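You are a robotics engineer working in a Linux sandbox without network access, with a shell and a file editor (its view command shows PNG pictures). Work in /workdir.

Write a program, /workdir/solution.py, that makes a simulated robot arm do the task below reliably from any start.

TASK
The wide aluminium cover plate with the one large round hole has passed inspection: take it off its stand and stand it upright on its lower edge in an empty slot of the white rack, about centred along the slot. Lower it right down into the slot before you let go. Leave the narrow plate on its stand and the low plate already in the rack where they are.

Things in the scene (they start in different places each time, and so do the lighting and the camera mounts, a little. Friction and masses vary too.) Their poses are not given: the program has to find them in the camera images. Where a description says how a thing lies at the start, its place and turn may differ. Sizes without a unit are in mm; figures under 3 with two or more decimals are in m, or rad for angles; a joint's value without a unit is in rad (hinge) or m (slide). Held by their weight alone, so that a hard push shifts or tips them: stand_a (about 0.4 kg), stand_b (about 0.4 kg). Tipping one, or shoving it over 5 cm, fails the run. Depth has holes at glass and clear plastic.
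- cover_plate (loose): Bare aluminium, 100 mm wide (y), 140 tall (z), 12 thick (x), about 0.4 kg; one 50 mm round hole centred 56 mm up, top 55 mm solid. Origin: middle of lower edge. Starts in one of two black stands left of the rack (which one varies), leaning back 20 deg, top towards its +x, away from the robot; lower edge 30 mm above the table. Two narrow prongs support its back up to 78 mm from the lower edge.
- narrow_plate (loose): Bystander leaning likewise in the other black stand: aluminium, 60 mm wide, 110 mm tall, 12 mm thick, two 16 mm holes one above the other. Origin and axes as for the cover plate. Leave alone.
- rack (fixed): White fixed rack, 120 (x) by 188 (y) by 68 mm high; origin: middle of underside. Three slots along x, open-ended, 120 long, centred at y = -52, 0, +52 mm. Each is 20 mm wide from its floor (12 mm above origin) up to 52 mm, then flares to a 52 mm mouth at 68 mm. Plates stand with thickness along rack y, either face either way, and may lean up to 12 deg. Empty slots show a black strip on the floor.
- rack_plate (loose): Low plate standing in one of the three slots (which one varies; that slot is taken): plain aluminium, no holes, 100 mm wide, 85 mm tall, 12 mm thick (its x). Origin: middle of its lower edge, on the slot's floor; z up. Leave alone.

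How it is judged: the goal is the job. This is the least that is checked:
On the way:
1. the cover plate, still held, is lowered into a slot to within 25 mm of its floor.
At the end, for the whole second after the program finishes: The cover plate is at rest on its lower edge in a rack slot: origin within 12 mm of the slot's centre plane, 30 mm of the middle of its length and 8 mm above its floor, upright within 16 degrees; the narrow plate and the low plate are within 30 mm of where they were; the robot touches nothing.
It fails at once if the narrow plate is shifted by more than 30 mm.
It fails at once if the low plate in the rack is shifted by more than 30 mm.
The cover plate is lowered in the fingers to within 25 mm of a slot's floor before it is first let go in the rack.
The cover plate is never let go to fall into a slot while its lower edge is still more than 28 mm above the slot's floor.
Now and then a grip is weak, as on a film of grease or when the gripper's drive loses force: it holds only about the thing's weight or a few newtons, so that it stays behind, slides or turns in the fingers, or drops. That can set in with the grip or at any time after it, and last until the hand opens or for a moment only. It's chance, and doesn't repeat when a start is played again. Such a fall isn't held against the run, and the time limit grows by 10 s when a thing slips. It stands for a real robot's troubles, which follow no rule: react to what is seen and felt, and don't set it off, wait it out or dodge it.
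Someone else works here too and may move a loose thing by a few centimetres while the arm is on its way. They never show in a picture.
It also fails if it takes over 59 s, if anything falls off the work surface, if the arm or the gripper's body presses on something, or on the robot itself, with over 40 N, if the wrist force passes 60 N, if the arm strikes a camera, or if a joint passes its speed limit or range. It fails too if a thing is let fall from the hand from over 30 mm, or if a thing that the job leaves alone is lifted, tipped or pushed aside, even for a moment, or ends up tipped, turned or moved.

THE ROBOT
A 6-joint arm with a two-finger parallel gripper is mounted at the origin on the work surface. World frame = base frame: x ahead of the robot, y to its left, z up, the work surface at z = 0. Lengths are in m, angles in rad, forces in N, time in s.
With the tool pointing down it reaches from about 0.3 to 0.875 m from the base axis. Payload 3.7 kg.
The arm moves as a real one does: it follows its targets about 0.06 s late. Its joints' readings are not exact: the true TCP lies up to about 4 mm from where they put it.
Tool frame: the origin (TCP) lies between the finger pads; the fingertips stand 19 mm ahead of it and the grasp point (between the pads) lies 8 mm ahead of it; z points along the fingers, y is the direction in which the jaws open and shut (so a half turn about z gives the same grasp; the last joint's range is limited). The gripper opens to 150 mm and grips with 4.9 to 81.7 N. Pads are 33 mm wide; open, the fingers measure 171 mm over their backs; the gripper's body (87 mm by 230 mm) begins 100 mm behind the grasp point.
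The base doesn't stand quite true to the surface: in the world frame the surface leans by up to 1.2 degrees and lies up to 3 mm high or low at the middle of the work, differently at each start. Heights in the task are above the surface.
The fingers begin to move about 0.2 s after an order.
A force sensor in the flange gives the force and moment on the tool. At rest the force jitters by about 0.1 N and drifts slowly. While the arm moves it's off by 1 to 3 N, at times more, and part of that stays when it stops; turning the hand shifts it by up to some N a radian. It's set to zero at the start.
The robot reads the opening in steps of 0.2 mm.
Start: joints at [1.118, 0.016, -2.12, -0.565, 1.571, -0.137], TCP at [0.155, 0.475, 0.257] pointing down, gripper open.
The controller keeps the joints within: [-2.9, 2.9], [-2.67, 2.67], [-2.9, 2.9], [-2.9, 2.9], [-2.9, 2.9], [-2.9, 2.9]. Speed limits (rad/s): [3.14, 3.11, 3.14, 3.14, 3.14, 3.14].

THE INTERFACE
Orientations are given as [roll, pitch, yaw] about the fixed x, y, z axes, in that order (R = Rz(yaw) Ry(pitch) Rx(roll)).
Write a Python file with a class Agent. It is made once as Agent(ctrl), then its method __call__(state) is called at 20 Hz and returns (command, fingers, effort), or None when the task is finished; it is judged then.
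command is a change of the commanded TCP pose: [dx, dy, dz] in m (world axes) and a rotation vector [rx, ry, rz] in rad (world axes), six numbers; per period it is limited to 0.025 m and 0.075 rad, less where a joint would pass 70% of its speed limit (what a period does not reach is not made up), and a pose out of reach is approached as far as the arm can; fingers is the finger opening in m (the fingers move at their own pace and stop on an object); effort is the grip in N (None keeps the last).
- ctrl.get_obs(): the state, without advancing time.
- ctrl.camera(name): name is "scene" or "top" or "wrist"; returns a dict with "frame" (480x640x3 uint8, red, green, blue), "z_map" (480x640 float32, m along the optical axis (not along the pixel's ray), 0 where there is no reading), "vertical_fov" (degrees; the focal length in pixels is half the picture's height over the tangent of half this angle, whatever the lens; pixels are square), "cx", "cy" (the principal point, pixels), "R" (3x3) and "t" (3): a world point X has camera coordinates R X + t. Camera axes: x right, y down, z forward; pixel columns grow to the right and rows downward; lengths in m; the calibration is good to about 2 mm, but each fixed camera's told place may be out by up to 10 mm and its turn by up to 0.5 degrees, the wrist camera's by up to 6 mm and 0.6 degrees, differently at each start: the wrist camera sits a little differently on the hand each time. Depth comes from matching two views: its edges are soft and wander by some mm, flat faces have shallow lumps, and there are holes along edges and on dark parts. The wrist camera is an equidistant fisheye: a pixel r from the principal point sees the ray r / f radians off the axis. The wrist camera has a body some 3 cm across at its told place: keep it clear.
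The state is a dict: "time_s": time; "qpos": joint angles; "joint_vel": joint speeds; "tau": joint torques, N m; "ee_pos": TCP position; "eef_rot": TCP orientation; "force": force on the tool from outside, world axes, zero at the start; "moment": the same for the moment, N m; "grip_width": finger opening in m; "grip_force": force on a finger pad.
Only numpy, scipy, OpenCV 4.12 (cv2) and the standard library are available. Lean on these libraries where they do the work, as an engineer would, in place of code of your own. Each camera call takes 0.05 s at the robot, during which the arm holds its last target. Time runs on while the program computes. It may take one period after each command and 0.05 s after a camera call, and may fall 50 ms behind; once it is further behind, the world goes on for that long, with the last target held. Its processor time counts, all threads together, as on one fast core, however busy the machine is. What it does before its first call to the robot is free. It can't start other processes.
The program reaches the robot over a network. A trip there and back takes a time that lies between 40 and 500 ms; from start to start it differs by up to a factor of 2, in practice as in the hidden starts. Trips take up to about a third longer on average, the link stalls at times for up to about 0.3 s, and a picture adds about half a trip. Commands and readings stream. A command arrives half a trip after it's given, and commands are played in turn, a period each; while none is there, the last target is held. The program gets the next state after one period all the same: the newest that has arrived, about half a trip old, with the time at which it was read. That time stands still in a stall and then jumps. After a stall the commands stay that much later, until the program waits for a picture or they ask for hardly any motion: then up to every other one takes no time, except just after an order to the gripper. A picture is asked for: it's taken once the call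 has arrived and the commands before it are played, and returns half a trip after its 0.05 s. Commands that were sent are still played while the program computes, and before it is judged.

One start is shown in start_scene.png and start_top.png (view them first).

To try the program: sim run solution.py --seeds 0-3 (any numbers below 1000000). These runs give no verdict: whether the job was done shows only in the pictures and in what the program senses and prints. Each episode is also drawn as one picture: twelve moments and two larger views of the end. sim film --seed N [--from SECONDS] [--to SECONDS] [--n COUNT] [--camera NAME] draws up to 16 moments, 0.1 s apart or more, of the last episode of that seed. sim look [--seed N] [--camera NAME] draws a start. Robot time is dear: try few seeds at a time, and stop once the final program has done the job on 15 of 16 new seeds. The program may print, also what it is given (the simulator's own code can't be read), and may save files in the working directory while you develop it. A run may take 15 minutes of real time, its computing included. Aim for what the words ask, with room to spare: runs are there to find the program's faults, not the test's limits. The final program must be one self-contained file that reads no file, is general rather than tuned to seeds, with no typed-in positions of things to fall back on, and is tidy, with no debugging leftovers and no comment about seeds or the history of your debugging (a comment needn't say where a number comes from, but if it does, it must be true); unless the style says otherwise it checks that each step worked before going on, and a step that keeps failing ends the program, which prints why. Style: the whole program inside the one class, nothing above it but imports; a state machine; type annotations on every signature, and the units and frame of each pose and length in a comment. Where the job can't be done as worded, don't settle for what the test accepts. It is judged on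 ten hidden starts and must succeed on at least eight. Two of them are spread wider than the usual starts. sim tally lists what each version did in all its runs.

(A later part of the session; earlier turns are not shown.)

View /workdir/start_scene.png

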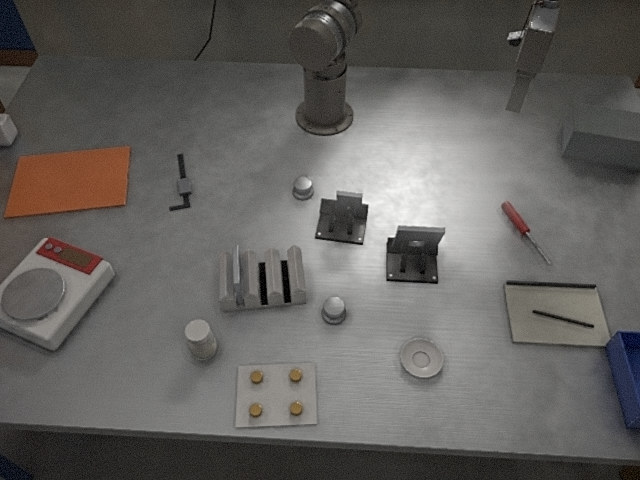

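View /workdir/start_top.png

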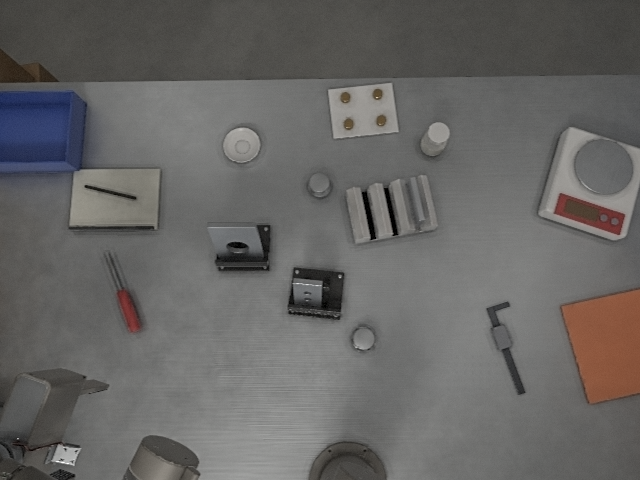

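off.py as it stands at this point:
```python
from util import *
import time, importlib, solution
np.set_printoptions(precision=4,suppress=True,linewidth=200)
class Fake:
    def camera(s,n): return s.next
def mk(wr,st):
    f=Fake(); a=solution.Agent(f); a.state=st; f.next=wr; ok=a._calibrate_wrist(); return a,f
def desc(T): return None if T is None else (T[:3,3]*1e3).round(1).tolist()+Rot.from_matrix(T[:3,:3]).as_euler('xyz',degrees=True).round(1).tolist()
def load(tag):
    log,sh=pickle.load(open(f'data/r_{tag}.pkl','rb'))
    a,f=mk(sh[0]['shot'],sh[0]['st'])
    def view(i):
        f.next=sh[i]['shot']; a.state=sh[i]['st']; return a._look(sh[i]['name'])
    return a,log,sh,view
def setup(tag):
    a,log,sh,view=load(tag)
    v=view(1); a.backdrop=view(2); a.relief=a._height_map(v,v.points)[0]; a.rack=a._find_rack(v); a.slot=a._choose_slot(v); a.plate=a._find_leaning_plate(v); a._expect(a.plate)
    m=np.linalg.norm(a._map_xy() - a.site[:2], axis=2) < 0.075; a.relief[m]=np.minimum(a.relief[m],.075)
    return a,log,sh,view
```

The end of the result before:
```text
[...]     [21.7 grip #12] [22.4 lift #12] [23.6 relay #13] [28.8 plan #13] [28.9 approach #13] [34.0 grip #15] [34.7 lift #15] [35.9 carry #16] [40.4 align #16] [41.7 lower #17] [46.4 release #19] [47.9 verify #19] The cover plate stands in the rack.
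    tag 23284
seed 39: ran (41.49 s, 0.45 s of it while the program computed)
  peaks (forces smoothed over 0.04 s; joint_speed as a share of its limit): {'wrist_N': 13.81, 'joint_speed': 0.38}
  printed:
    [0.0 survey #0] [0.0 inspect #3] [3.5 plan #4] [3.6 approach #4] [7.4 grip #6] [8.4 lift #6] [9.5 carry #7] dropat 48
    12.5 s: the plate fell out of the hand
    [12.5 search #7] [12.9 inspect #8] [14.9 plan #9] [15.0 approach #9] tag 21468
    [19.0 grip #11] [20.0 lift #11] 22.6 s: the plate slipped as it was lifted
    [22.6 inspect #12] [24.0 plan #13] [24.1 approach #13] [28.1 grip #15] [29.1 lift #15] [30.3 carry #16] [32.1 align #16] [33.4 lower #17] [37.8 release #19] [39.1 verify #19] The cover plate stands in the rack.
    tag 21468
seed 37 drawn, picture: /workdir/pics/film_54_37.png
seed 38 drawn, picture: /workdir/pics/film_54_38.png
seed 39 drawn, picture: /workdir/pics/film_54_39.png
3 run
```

```bash
cd /workdir; sim run solution.py --seeds 100-115
```

```text
seed 100: ran (21.53 s, 0.29 s of it while the program computed)
  peaks (forces smoothed over 0.04 s; joint_speed as a share of its limit): {'wrist_N': 13.17, 'joint_speed': 0.57}
  printed:
    The cover plate stands in the rack.
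seed 101: ran (25.88 s, 0.24 s of it while the program computed)
  peaks (forces smoothed over 0.04 s; joint_speed as a share of its limit): {'wrist_N': 6.81, 'joint_speed': 0.54}
  printed:
    The cover plate stands in the rack.
seed 102: ran (22.65 s, 0.28 s of it while the program computed)
  peaks (forces smoothed over 0.04 s; joint_speed as a share of its limit): {'wrist_N': 7.44, 'joint_speed': 0.53}
  printed:
    The cover plate stands in the rack.
seed 103: ran (23.47 s, 0.29 s of it while the program computed)
  peaks (forces smoothed over 0.04 s; joint_speed as a share of its limit): {'wrist_N': 6.0, 'joint_speed': 0.53}
  printed:
    The cover plate stands in the rack.
seed 104: ran (22.17 s, 0.26 s of it while the program computed)
  peaks (forces smoothed over 0.04 s; joint_speed as a share of its limit): {'wrist_N': 11.7, 'joint_speed': 0.54}
  printed:
    The cover plate stands in the rack.
seed 105: ran (22.49 s, 0.21 s of it while the program computed)
  peaks (forces smoothed over 0.04 s; joint_speed as a share of its limit): {'wrist_N': 6.4, 'joint_speed': 0.57}
  printed:
    The cover plate stands in the rack.
seed 106: ran (23.77 s, 0.24 s of it while the program computed)
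  peaks (forces smoothed over 0.04 s; joint_speed as a share of its limit): {'wrist_N': 11.71, 'joint_speed': 0.54}
  printed:
    The cover plate stands in the rack.
seed 107: ran (32.64 s, 0.39 s of it while the program computed)
  peaks (forces smoothed over 0.04 s; joint_speed as a share of its limit): {'wrist_N': 10.01, 'joint_speed': 0.58}
  printed:
    12.0 s: the plate slipped as it was lifted
    The cover plate stands in the rack.
seed 108: ran (23.91 s, 0.2 s of it while the program computed)
  peaks (forces smoothed over 0.04 s; joint_speed as a share of its limit): {'wrist_N': 7.75, 'joint_speed': 0.53}
  printed:
    The cover plate stands in the rack.
seed 109: ran (25.9 s, 0.2 s of it while the program computed)
  peaks (forces smoothed over 0.04 s; joint_speed as a share of its limit): {'wrist_N': 8.42, 'joint_speed': 0.54}
  printed:
    The cover plate stands in the rack.
seed 110: ran (25.22 s, 0.31 s of it while the program computed)
  peaks (forces smoothed over 0.04 s; joint_speed as a share of its limit): {'wrist_N': 9.87, 'joint_speed': 0.47}
  printed:
    The cover plate stands in the rack.
seed 111: ran (31.27 s, 0.3 s of it while the program computed)
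  peaks (forces smoothed over 0.04 s; joint_speed as a share of its limit): {'wrist_N': 7.33, 'joint_speed': 0.59}
  printed:
    11.4 s: the plate slipped as it was lifted
    The cover plate stands in the rack.
seed 112: ran (24.08 s, 0.22 s of it while the program computed)
  peaks (forces smoothed over 0.04 s; joint_speed as a share of its limit): {'wrist_N': 10.52, 'joint_speed': 0.59}
  printed:
    The cover plate stands in the rack.
seed 113: ran (21.97 s, 0.26 s of it while the program computed)
  peaks (forces smoothed over 0.04 s; joint_speed as a share of its limit): {'wrist_N': 14.63, 'joint_speed': 0.51}
  printed:
    The cover plate stands in the rack.
seed 114: ran (25.29 s, 0.24 s of it while the program computed)
  peaks (forces smoothed over 0.04 s; joint_speed as a share of its limit): {'wrist_N': 8.19, 'joint_speed': 0.55}
  printed:
    The cover plate stands in the rack.
seed 115: ran (32.42 s, 0.27 s of it while the program computed)
  peaks (forces smoothed over 0.04 s; joint_speed as a share of its limit): {'wrist_N': 12.87, 'joint_speed': 0.55}
  printed:
    10.9 s: the plate slipped as it was lifted
    The cover plate stands in the rack.
seed 100 drawn, picture: /workdir/pics/film_70_100.png
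seed 101 drawn, picture: /workdir/pics/film_70_101.png
seed 102 drawn, picture: /workdir/pics/film_70_102.png
seed 103 drawn, picture: /workdir/pics/film_70_103.png
seed 104 drawn, picture: /workdir/pics/film_70_104.png
seed 105 drawn, picture: /workdir/pics/film_70_105.png
seed 106 drawn, picture: /workdir/pics/film_70_106.png
seed 107 drawn, picture: /workdir/pics/film_70_107.png
seed 108 drawn, picture: /workdir/pics/film_70_108.png
seed 109 drawn, picture: /workdir/pics/film_70_109.png
seed 110 drawn, picture: /workdir/pics/film_70_110.png
seed 111 drawn, picture: /workdir/pics/film_70_111.png
seed 112 drawn, picture: /workdir/pics/film_70_112.png
seed 113 drawn, picture: /workdir/pics/film_70_113.png
seed 114 drawn, picture: /workdir/pics/film_70_114.png
seed 115 drawn, picture: /workdir/pics/film_70_115.png
16 run
```

```bash
cd /workdir; python3 -c "
import cv2,numpy as np
for k,r in enumerate((range(100,108),range(108,116))):
    T=[]
    for s in r:
        im=cv2.imread(f'pics/film_70_{s}.png')
        f=lambda a:cv2.resize(a[60:170,60:250],(380,220),interpolation=cv2.INTER_CUBIC)
        t=np.hstack([np.vstack([f(im[:225,:300]),f(im[450:675,900:])]),im[675:1115,30:570]]); t=t.copy()
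        cv2.putText(t,str(s),(5,22),0,.8,(0,255,255),2); T.append(t)
    cv2.imwrite(f'pics/end{k}.png',np.vstack([np.hstack(T[i:i+2]) for i in range(0,8,2)]))
"; sim tally solution.py; sim tally | tail -30
```

View /workdir/pics/end0.png

View /workdir/pics/end1.png

```text
versions 1-4: 14 runs
version 5, drop.py: 2 runs, on seeds 8-9; peak wrist force 6 N, highest fall 110 mm, largest shift of a thing to be left alone 10 mm
version 6, drop.py: 2 runs, on seeds 8-9; peak wrist force 63 N, highest fall 104 mm, largest shift of a thing to be left alone 22 mm
version 7, drop.py: 4 runs, on seeds 8-11; peak wrist force 22 N, highest fall 136 mm, largest shift of a thing to be left alone 49 mm
version 8, drop.py: 3 runs, on seeds 8-10; peak wrist force 39 N, highest fall 136 mm, largest shift of a thing to be left alone 10 mm
version 9, drop.py: 4 runs, on seeds 12-15; peak wrist force 20 N, highest fall 108 mm, largest shift of a thing to be left alone 4 mm
version 10, dev.py: 12 runs, on seeds 16-27; peak wrist force 26 N, highest fall 0 mm, largest shift of a thing to be left alone 3 mm
version 11, st.py: 3 runs, on seeds 28-30; peak wrist force 13 N, highest fall 1 mm, largest shift of a thing to be left alone 3 mm
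version 12, drop.py: 4 runs, on seeds 31-34; peak wrist force 15 N, highest fall 126 mm, largest shift of a thing to be left alone 33 mm
version 13, st.py: 2 runs, on seeds 35-36; peak wrist force 43 N, highest fall 0 mm, largest shift of a thing to be left alone 38 mm
version 14, st.py: 1 runs, on seeds 35; peak wrist force 30 N, highest fall 0 mm, largest shift of a thing to be left alone 0 mm
version 15, drop.py: 3 runs, on seeds 37-39; peak wrist force 18 N, highest fall 81 mm, largest shift of a thing to be left alone 3 mm
version 16, solution.py as it stands: 16 runs, on seeds 100-115; peak wrist force 15 N, highest fall 0 mm, largest shift of a thing to be left alone 3 mm
versions 1-4: 14 runs
version 5, drop.py: 2 runs, on seeds 8-9; peak wrist force 6 N, highest fall 110 mm, largest shift of a thing to be left alone 10 mm
version 6, drop.py: 2 runs, on seeds 8-9; peak wrist force 63 N, highest fall 104 mm, largest shift of a thing to be left alone 22 mm
version 7, drop.py: 4 runs, on seeds 8-11; peak wrist force 22 N, highest fall 136 mm, largest shift of a thing to be left alone 49 mm
version 8, drop.py: 3 runs, on seeds 8-10; peak wrist force 39 N, highest fall 136 mm, largest shift of a thing to be left alone 10 mm
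version 9, drop.py: 4 runs, on seeds 12-15; peak wrist force 20 N, highest fall 108 mm, largest shift of a thing to be left alone 4 mm
version 10, dev.py: 12 runs, on seeds 16-27; peak wrist force 26 N, highest fall 0 mm, largest shift of a thing to be left alone 3 mm
version 11, st.py: 3 runs, on seeds 28-30; peak wrist force 13 N, highest fall 1 mm, largest shift of a thing to be left alone 3 mm
version 12, drop.py: 4 runs, on seeds 31-34; peak wrist force 15 N, highest fall 126 mm, largest shift of a thing to be left alone 33 mm
version 13, st.py: 2 runs, on seeds 35-36; peak wrist force 43 N, highest fall 0 mm, largest shift of a thing to be left alone 38 mm
version 14, st.py: 1 runs, on seeds 35; peak wrist force 30 N, highest fall 0 mm, largest shift of a thing to be left alone 0 mm
version 15, drop.py: 3 runs, on seeds 37-39; peak wrist force 18 N, highest fall 81 mm, largest shift of a thing to be left alone 3 mm
version 16, solution.py as it stands: 16 runs, on seeds 100-115; peak wrist force 15 N, highest fall 0 mm, largest shift of a thing to be left alone 3 mm
```

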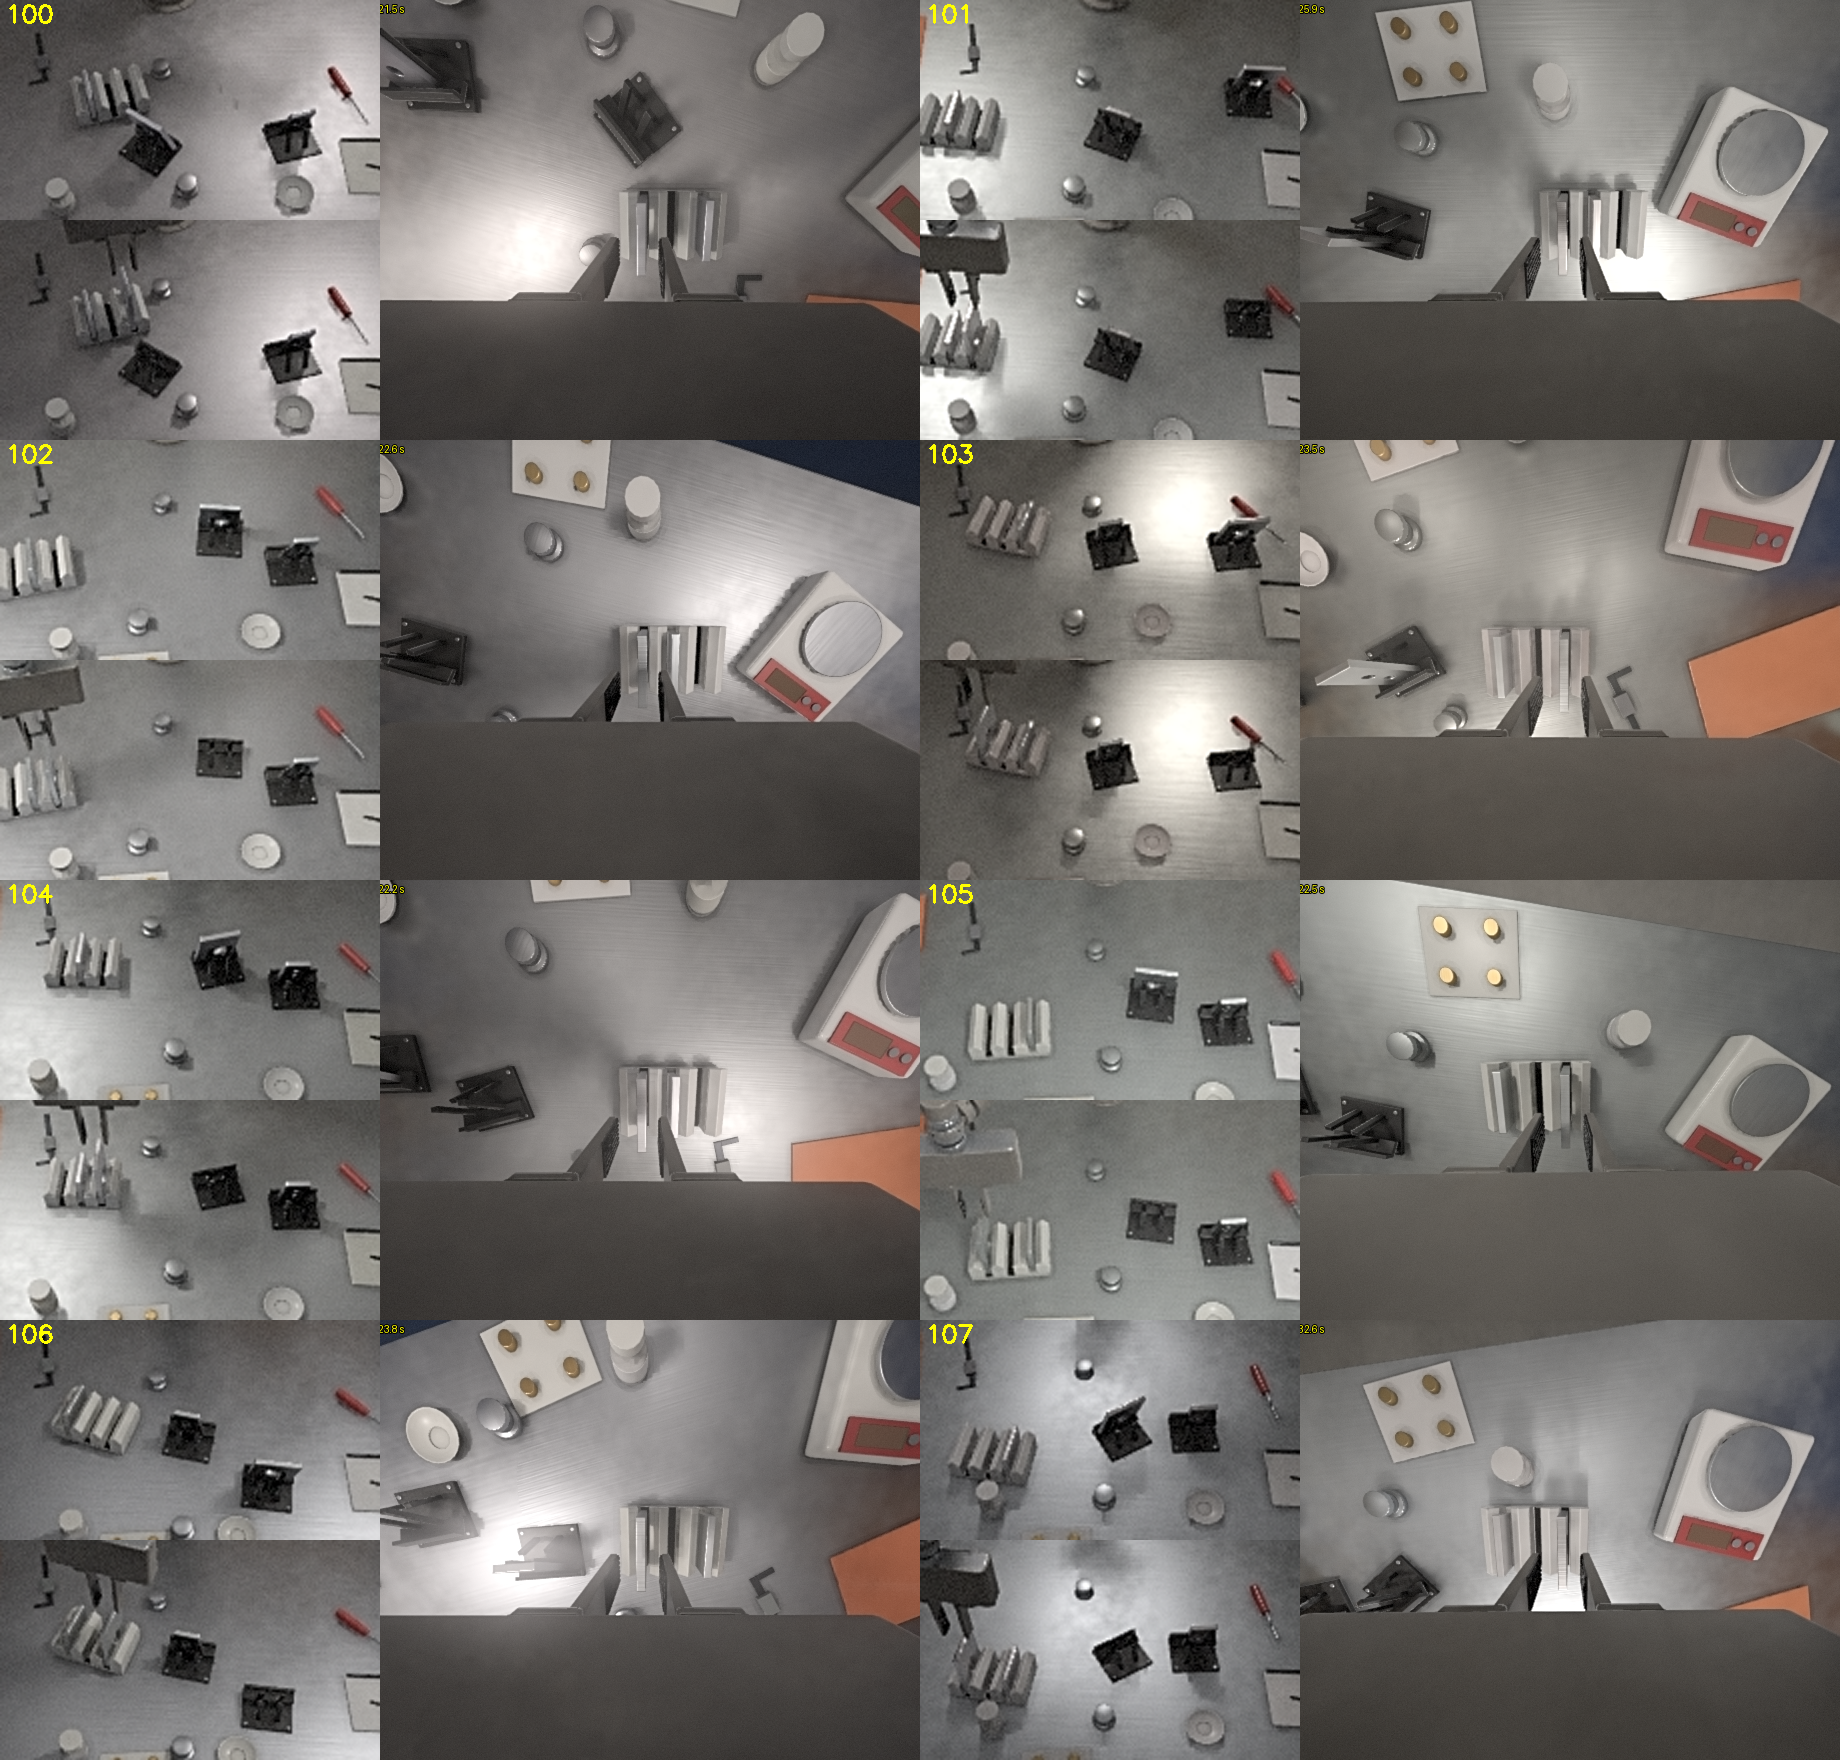

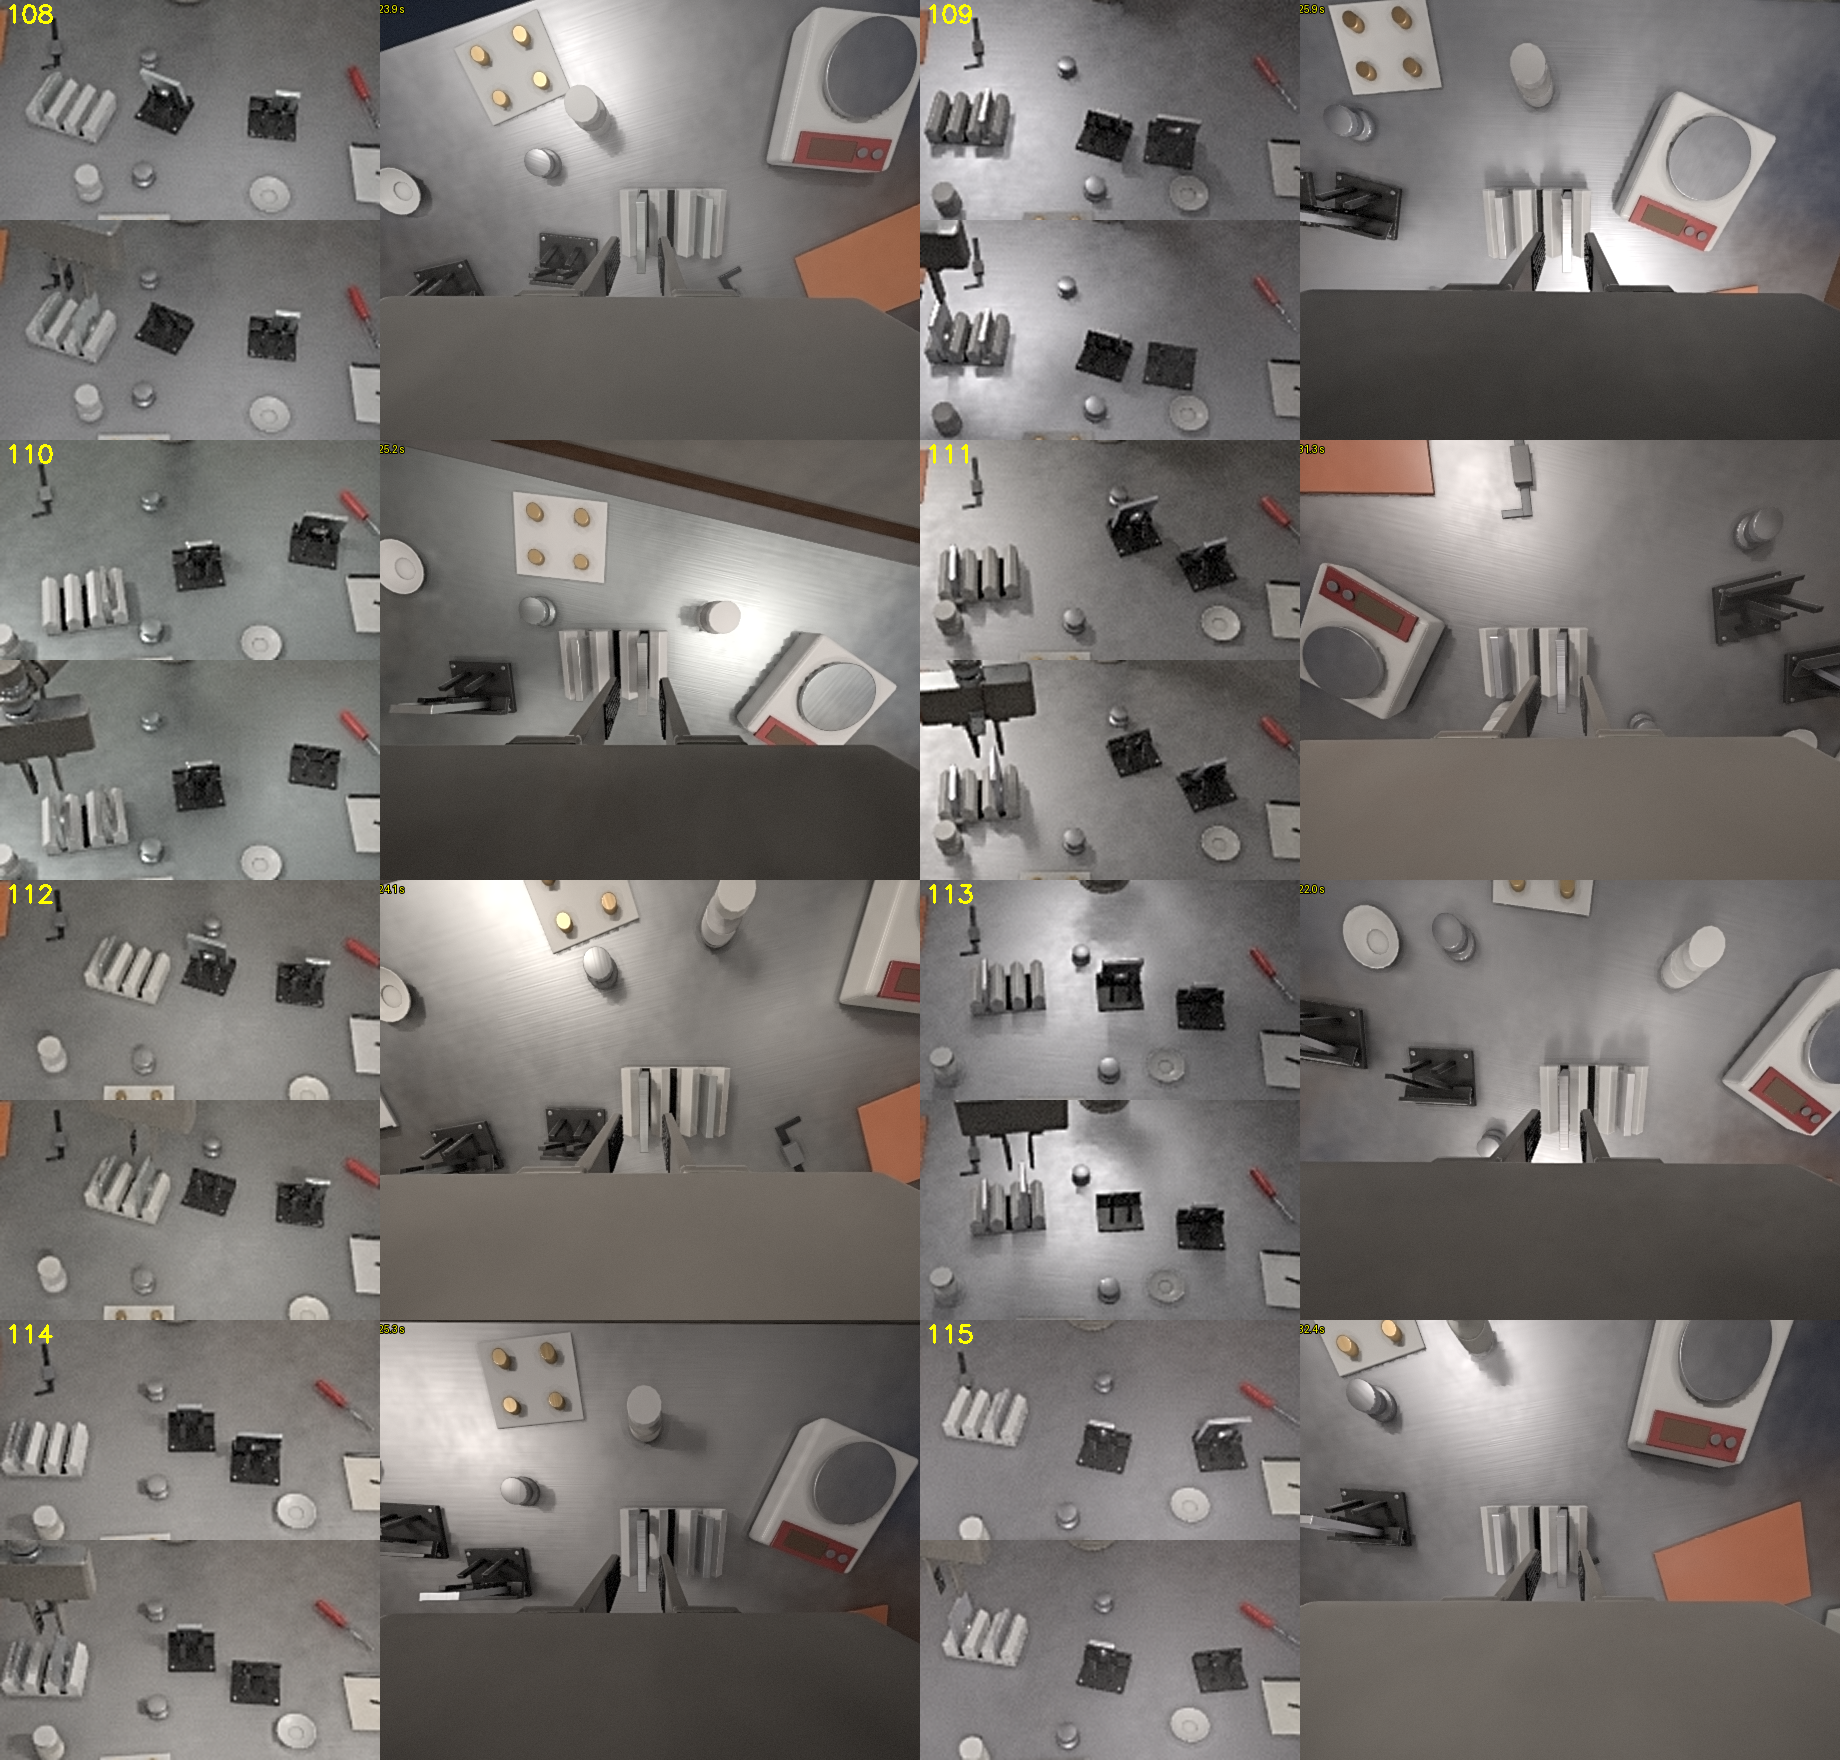

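```bash
cd /workdir; cat > t13.py <<'E'
from off import *
for tag in '75685 57444 46769 45027 71295 04646 61150 65002 64017 74148 20478 73900'.split():
    a,log,sh,view=setup(tag); pl=sh[5]['plate']; fr=a._shift(*pl[:2,3],0)@a._turn('z',a._yaw(pl)); e=[]
    for i in (5,6):
        v=view(i); h=a._into(v.table,v.points)[:,2]; q=a._into(fr,v.points)
        m=(h>0.006)&(h<0.013)&(q[:,0]>0.04)&(q[:,0]<0.1)&(q[:,1]>0.0)&(q[:,1]<0.05); e.append(np.percentile(q[m,0],99))
    lo=[]
    for i in (7,10):
        v=view(i); q=a._into(sh[-1]['rack'],v.points); m=(abs(q[:,0])<.08)&(abs(q[:,1])<.08)&(abs(q[:,2]-.097)<.003)&(abs(q[:,1]-sh[-1]['slot'])>.03); lo.append(np.median(q[m,1]))
    print(tag,'stand shift on gripping %.1f mm'%((e[1]-e[0])*1e3),' low plate %.1f mm'%((lo[1]-lo[0])*1e3))
E
python3 t13.py; mkdir -p dev; mv an*.py audit.py dev.py devtail.py drop*.py ed.py explore.py grab.py holds.py mu.py off.py sh*.py st.py stress.py t[0-9]*.py util.py v1.py v2_dbg.py dev/; rm -rf __pycache__; ls
```

```text
75685 stand shift on gripping 1.3 mm  low plate -0.2 mm
57444 stand shift on gripping 1.5 mm  low plate -0.2 mm
46769 stand shift on gripping 1.1 mm  low plate 0.1 mm
45027 stand shift on gripping 0.1 mm  low plate 0.5 mm
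71295 stand shift on gripping 0.2 mm  low plate 0.1 mm
04646 stand shift on gripping 0.9 mm  low plate 0.0 mm
61150 stand shift on gripping 0.4 mm  low plate 0.0 mm
65002 stand shift on gripping 2.3 mm  low plate -0.0 mm
64017 stand shift on gripping 0.4 mm  low plate -0.5 mm
74148 stand shift on gripping 0.0 mm  low plate -0.4 mm
20478 stand shift on gripping 0.8 mm  low plate -0.4 mm
73900 stand shift on gripping 2.4 mm  low plate -0.7 mm
data
dev
pics
solution.py
start_scene.png
start_top.png
```

```bash
cd /workdir && python3 -c "import ast;t=ast.parse(open('solution.py').read());print([type(n).__name__ for n in t.body])" && wc -l solution.py && sim tally | tail -40
```

```text
['ImportFrom', 'ImportFrom', 'ImportFrom', 'ImportFrom', 'ImportFrom', 'Import', 'Import', 'ImportFrom', 'ImportFrom', 'ClassDef']
1052 solution.py
versions 1-4: 14 runs
version 5, drop.py: 2 runs, on seeds 8-9; peak wrist force 6 N, highest fall 110 mm, largest shift of a thing to be left alone 10 mm
version 6, drop.py: 2 runs, on seeds 8-9; peak wrist force 63 N, highest fall 104 mm, largest shift of a thing to be left alone 22 mm
version 7, drop.py: 4 runs, on seeds 8-11; peak wrist force 22 N, highest fall 136 mm, largest shift of a thing to be left alone 49 mm
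version 8, drop.py: 3 runs, on seeds 8-10; peak wrist force 39 N, highest fall 136 mm, largest shift of a thing to be left alone 10 mm
version 9, drop.py: 4 runs, on seeds 12-15; peak wrist force 20 N, highest fall 108 mm, largest shift of a thing to be left alone 4 mm
version 10, dev.py: 12 runs, on seeds 16-27; peak wrist force 26 N, highest fall 0 mm, largest shift of a thing to be left alone 3 mm
version 11, st.py: 3 runs, on seeds 28-30; peak wrist force 13 N, highest fall 1 mm, largest shift of a thing to be left alone 3 mm
version 12, drop.py: 4 runs, on seeds 31-34; peak wrist force 15 N, highest fall 126 mm, largest shift of a thing to be left alone 33 mm
version 13, st.py: 2 runs, on seeds 35-36; peak wrist force 43 N, highest fall 0 mm, largest shift of a thing to be left alone 38 mm
version 14, st.py: 1 runs, on seeds 35; peak wrist force 30 N, highest fall 0 mm, largest shift of a thing to be left alone 0 mm
version 15, drop.py: 3 runs, on seeds 37-39; peak wrist force 18 N, highest fall 81 mm, largest shift of a thing to be left alone 3 mm
version 16, solution.py as it stands: 16 runs, on seeds 100-115; peak wrist force 15 N, highest fall 0 mm, largest shift of a thing to be left alone 3 mm
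```

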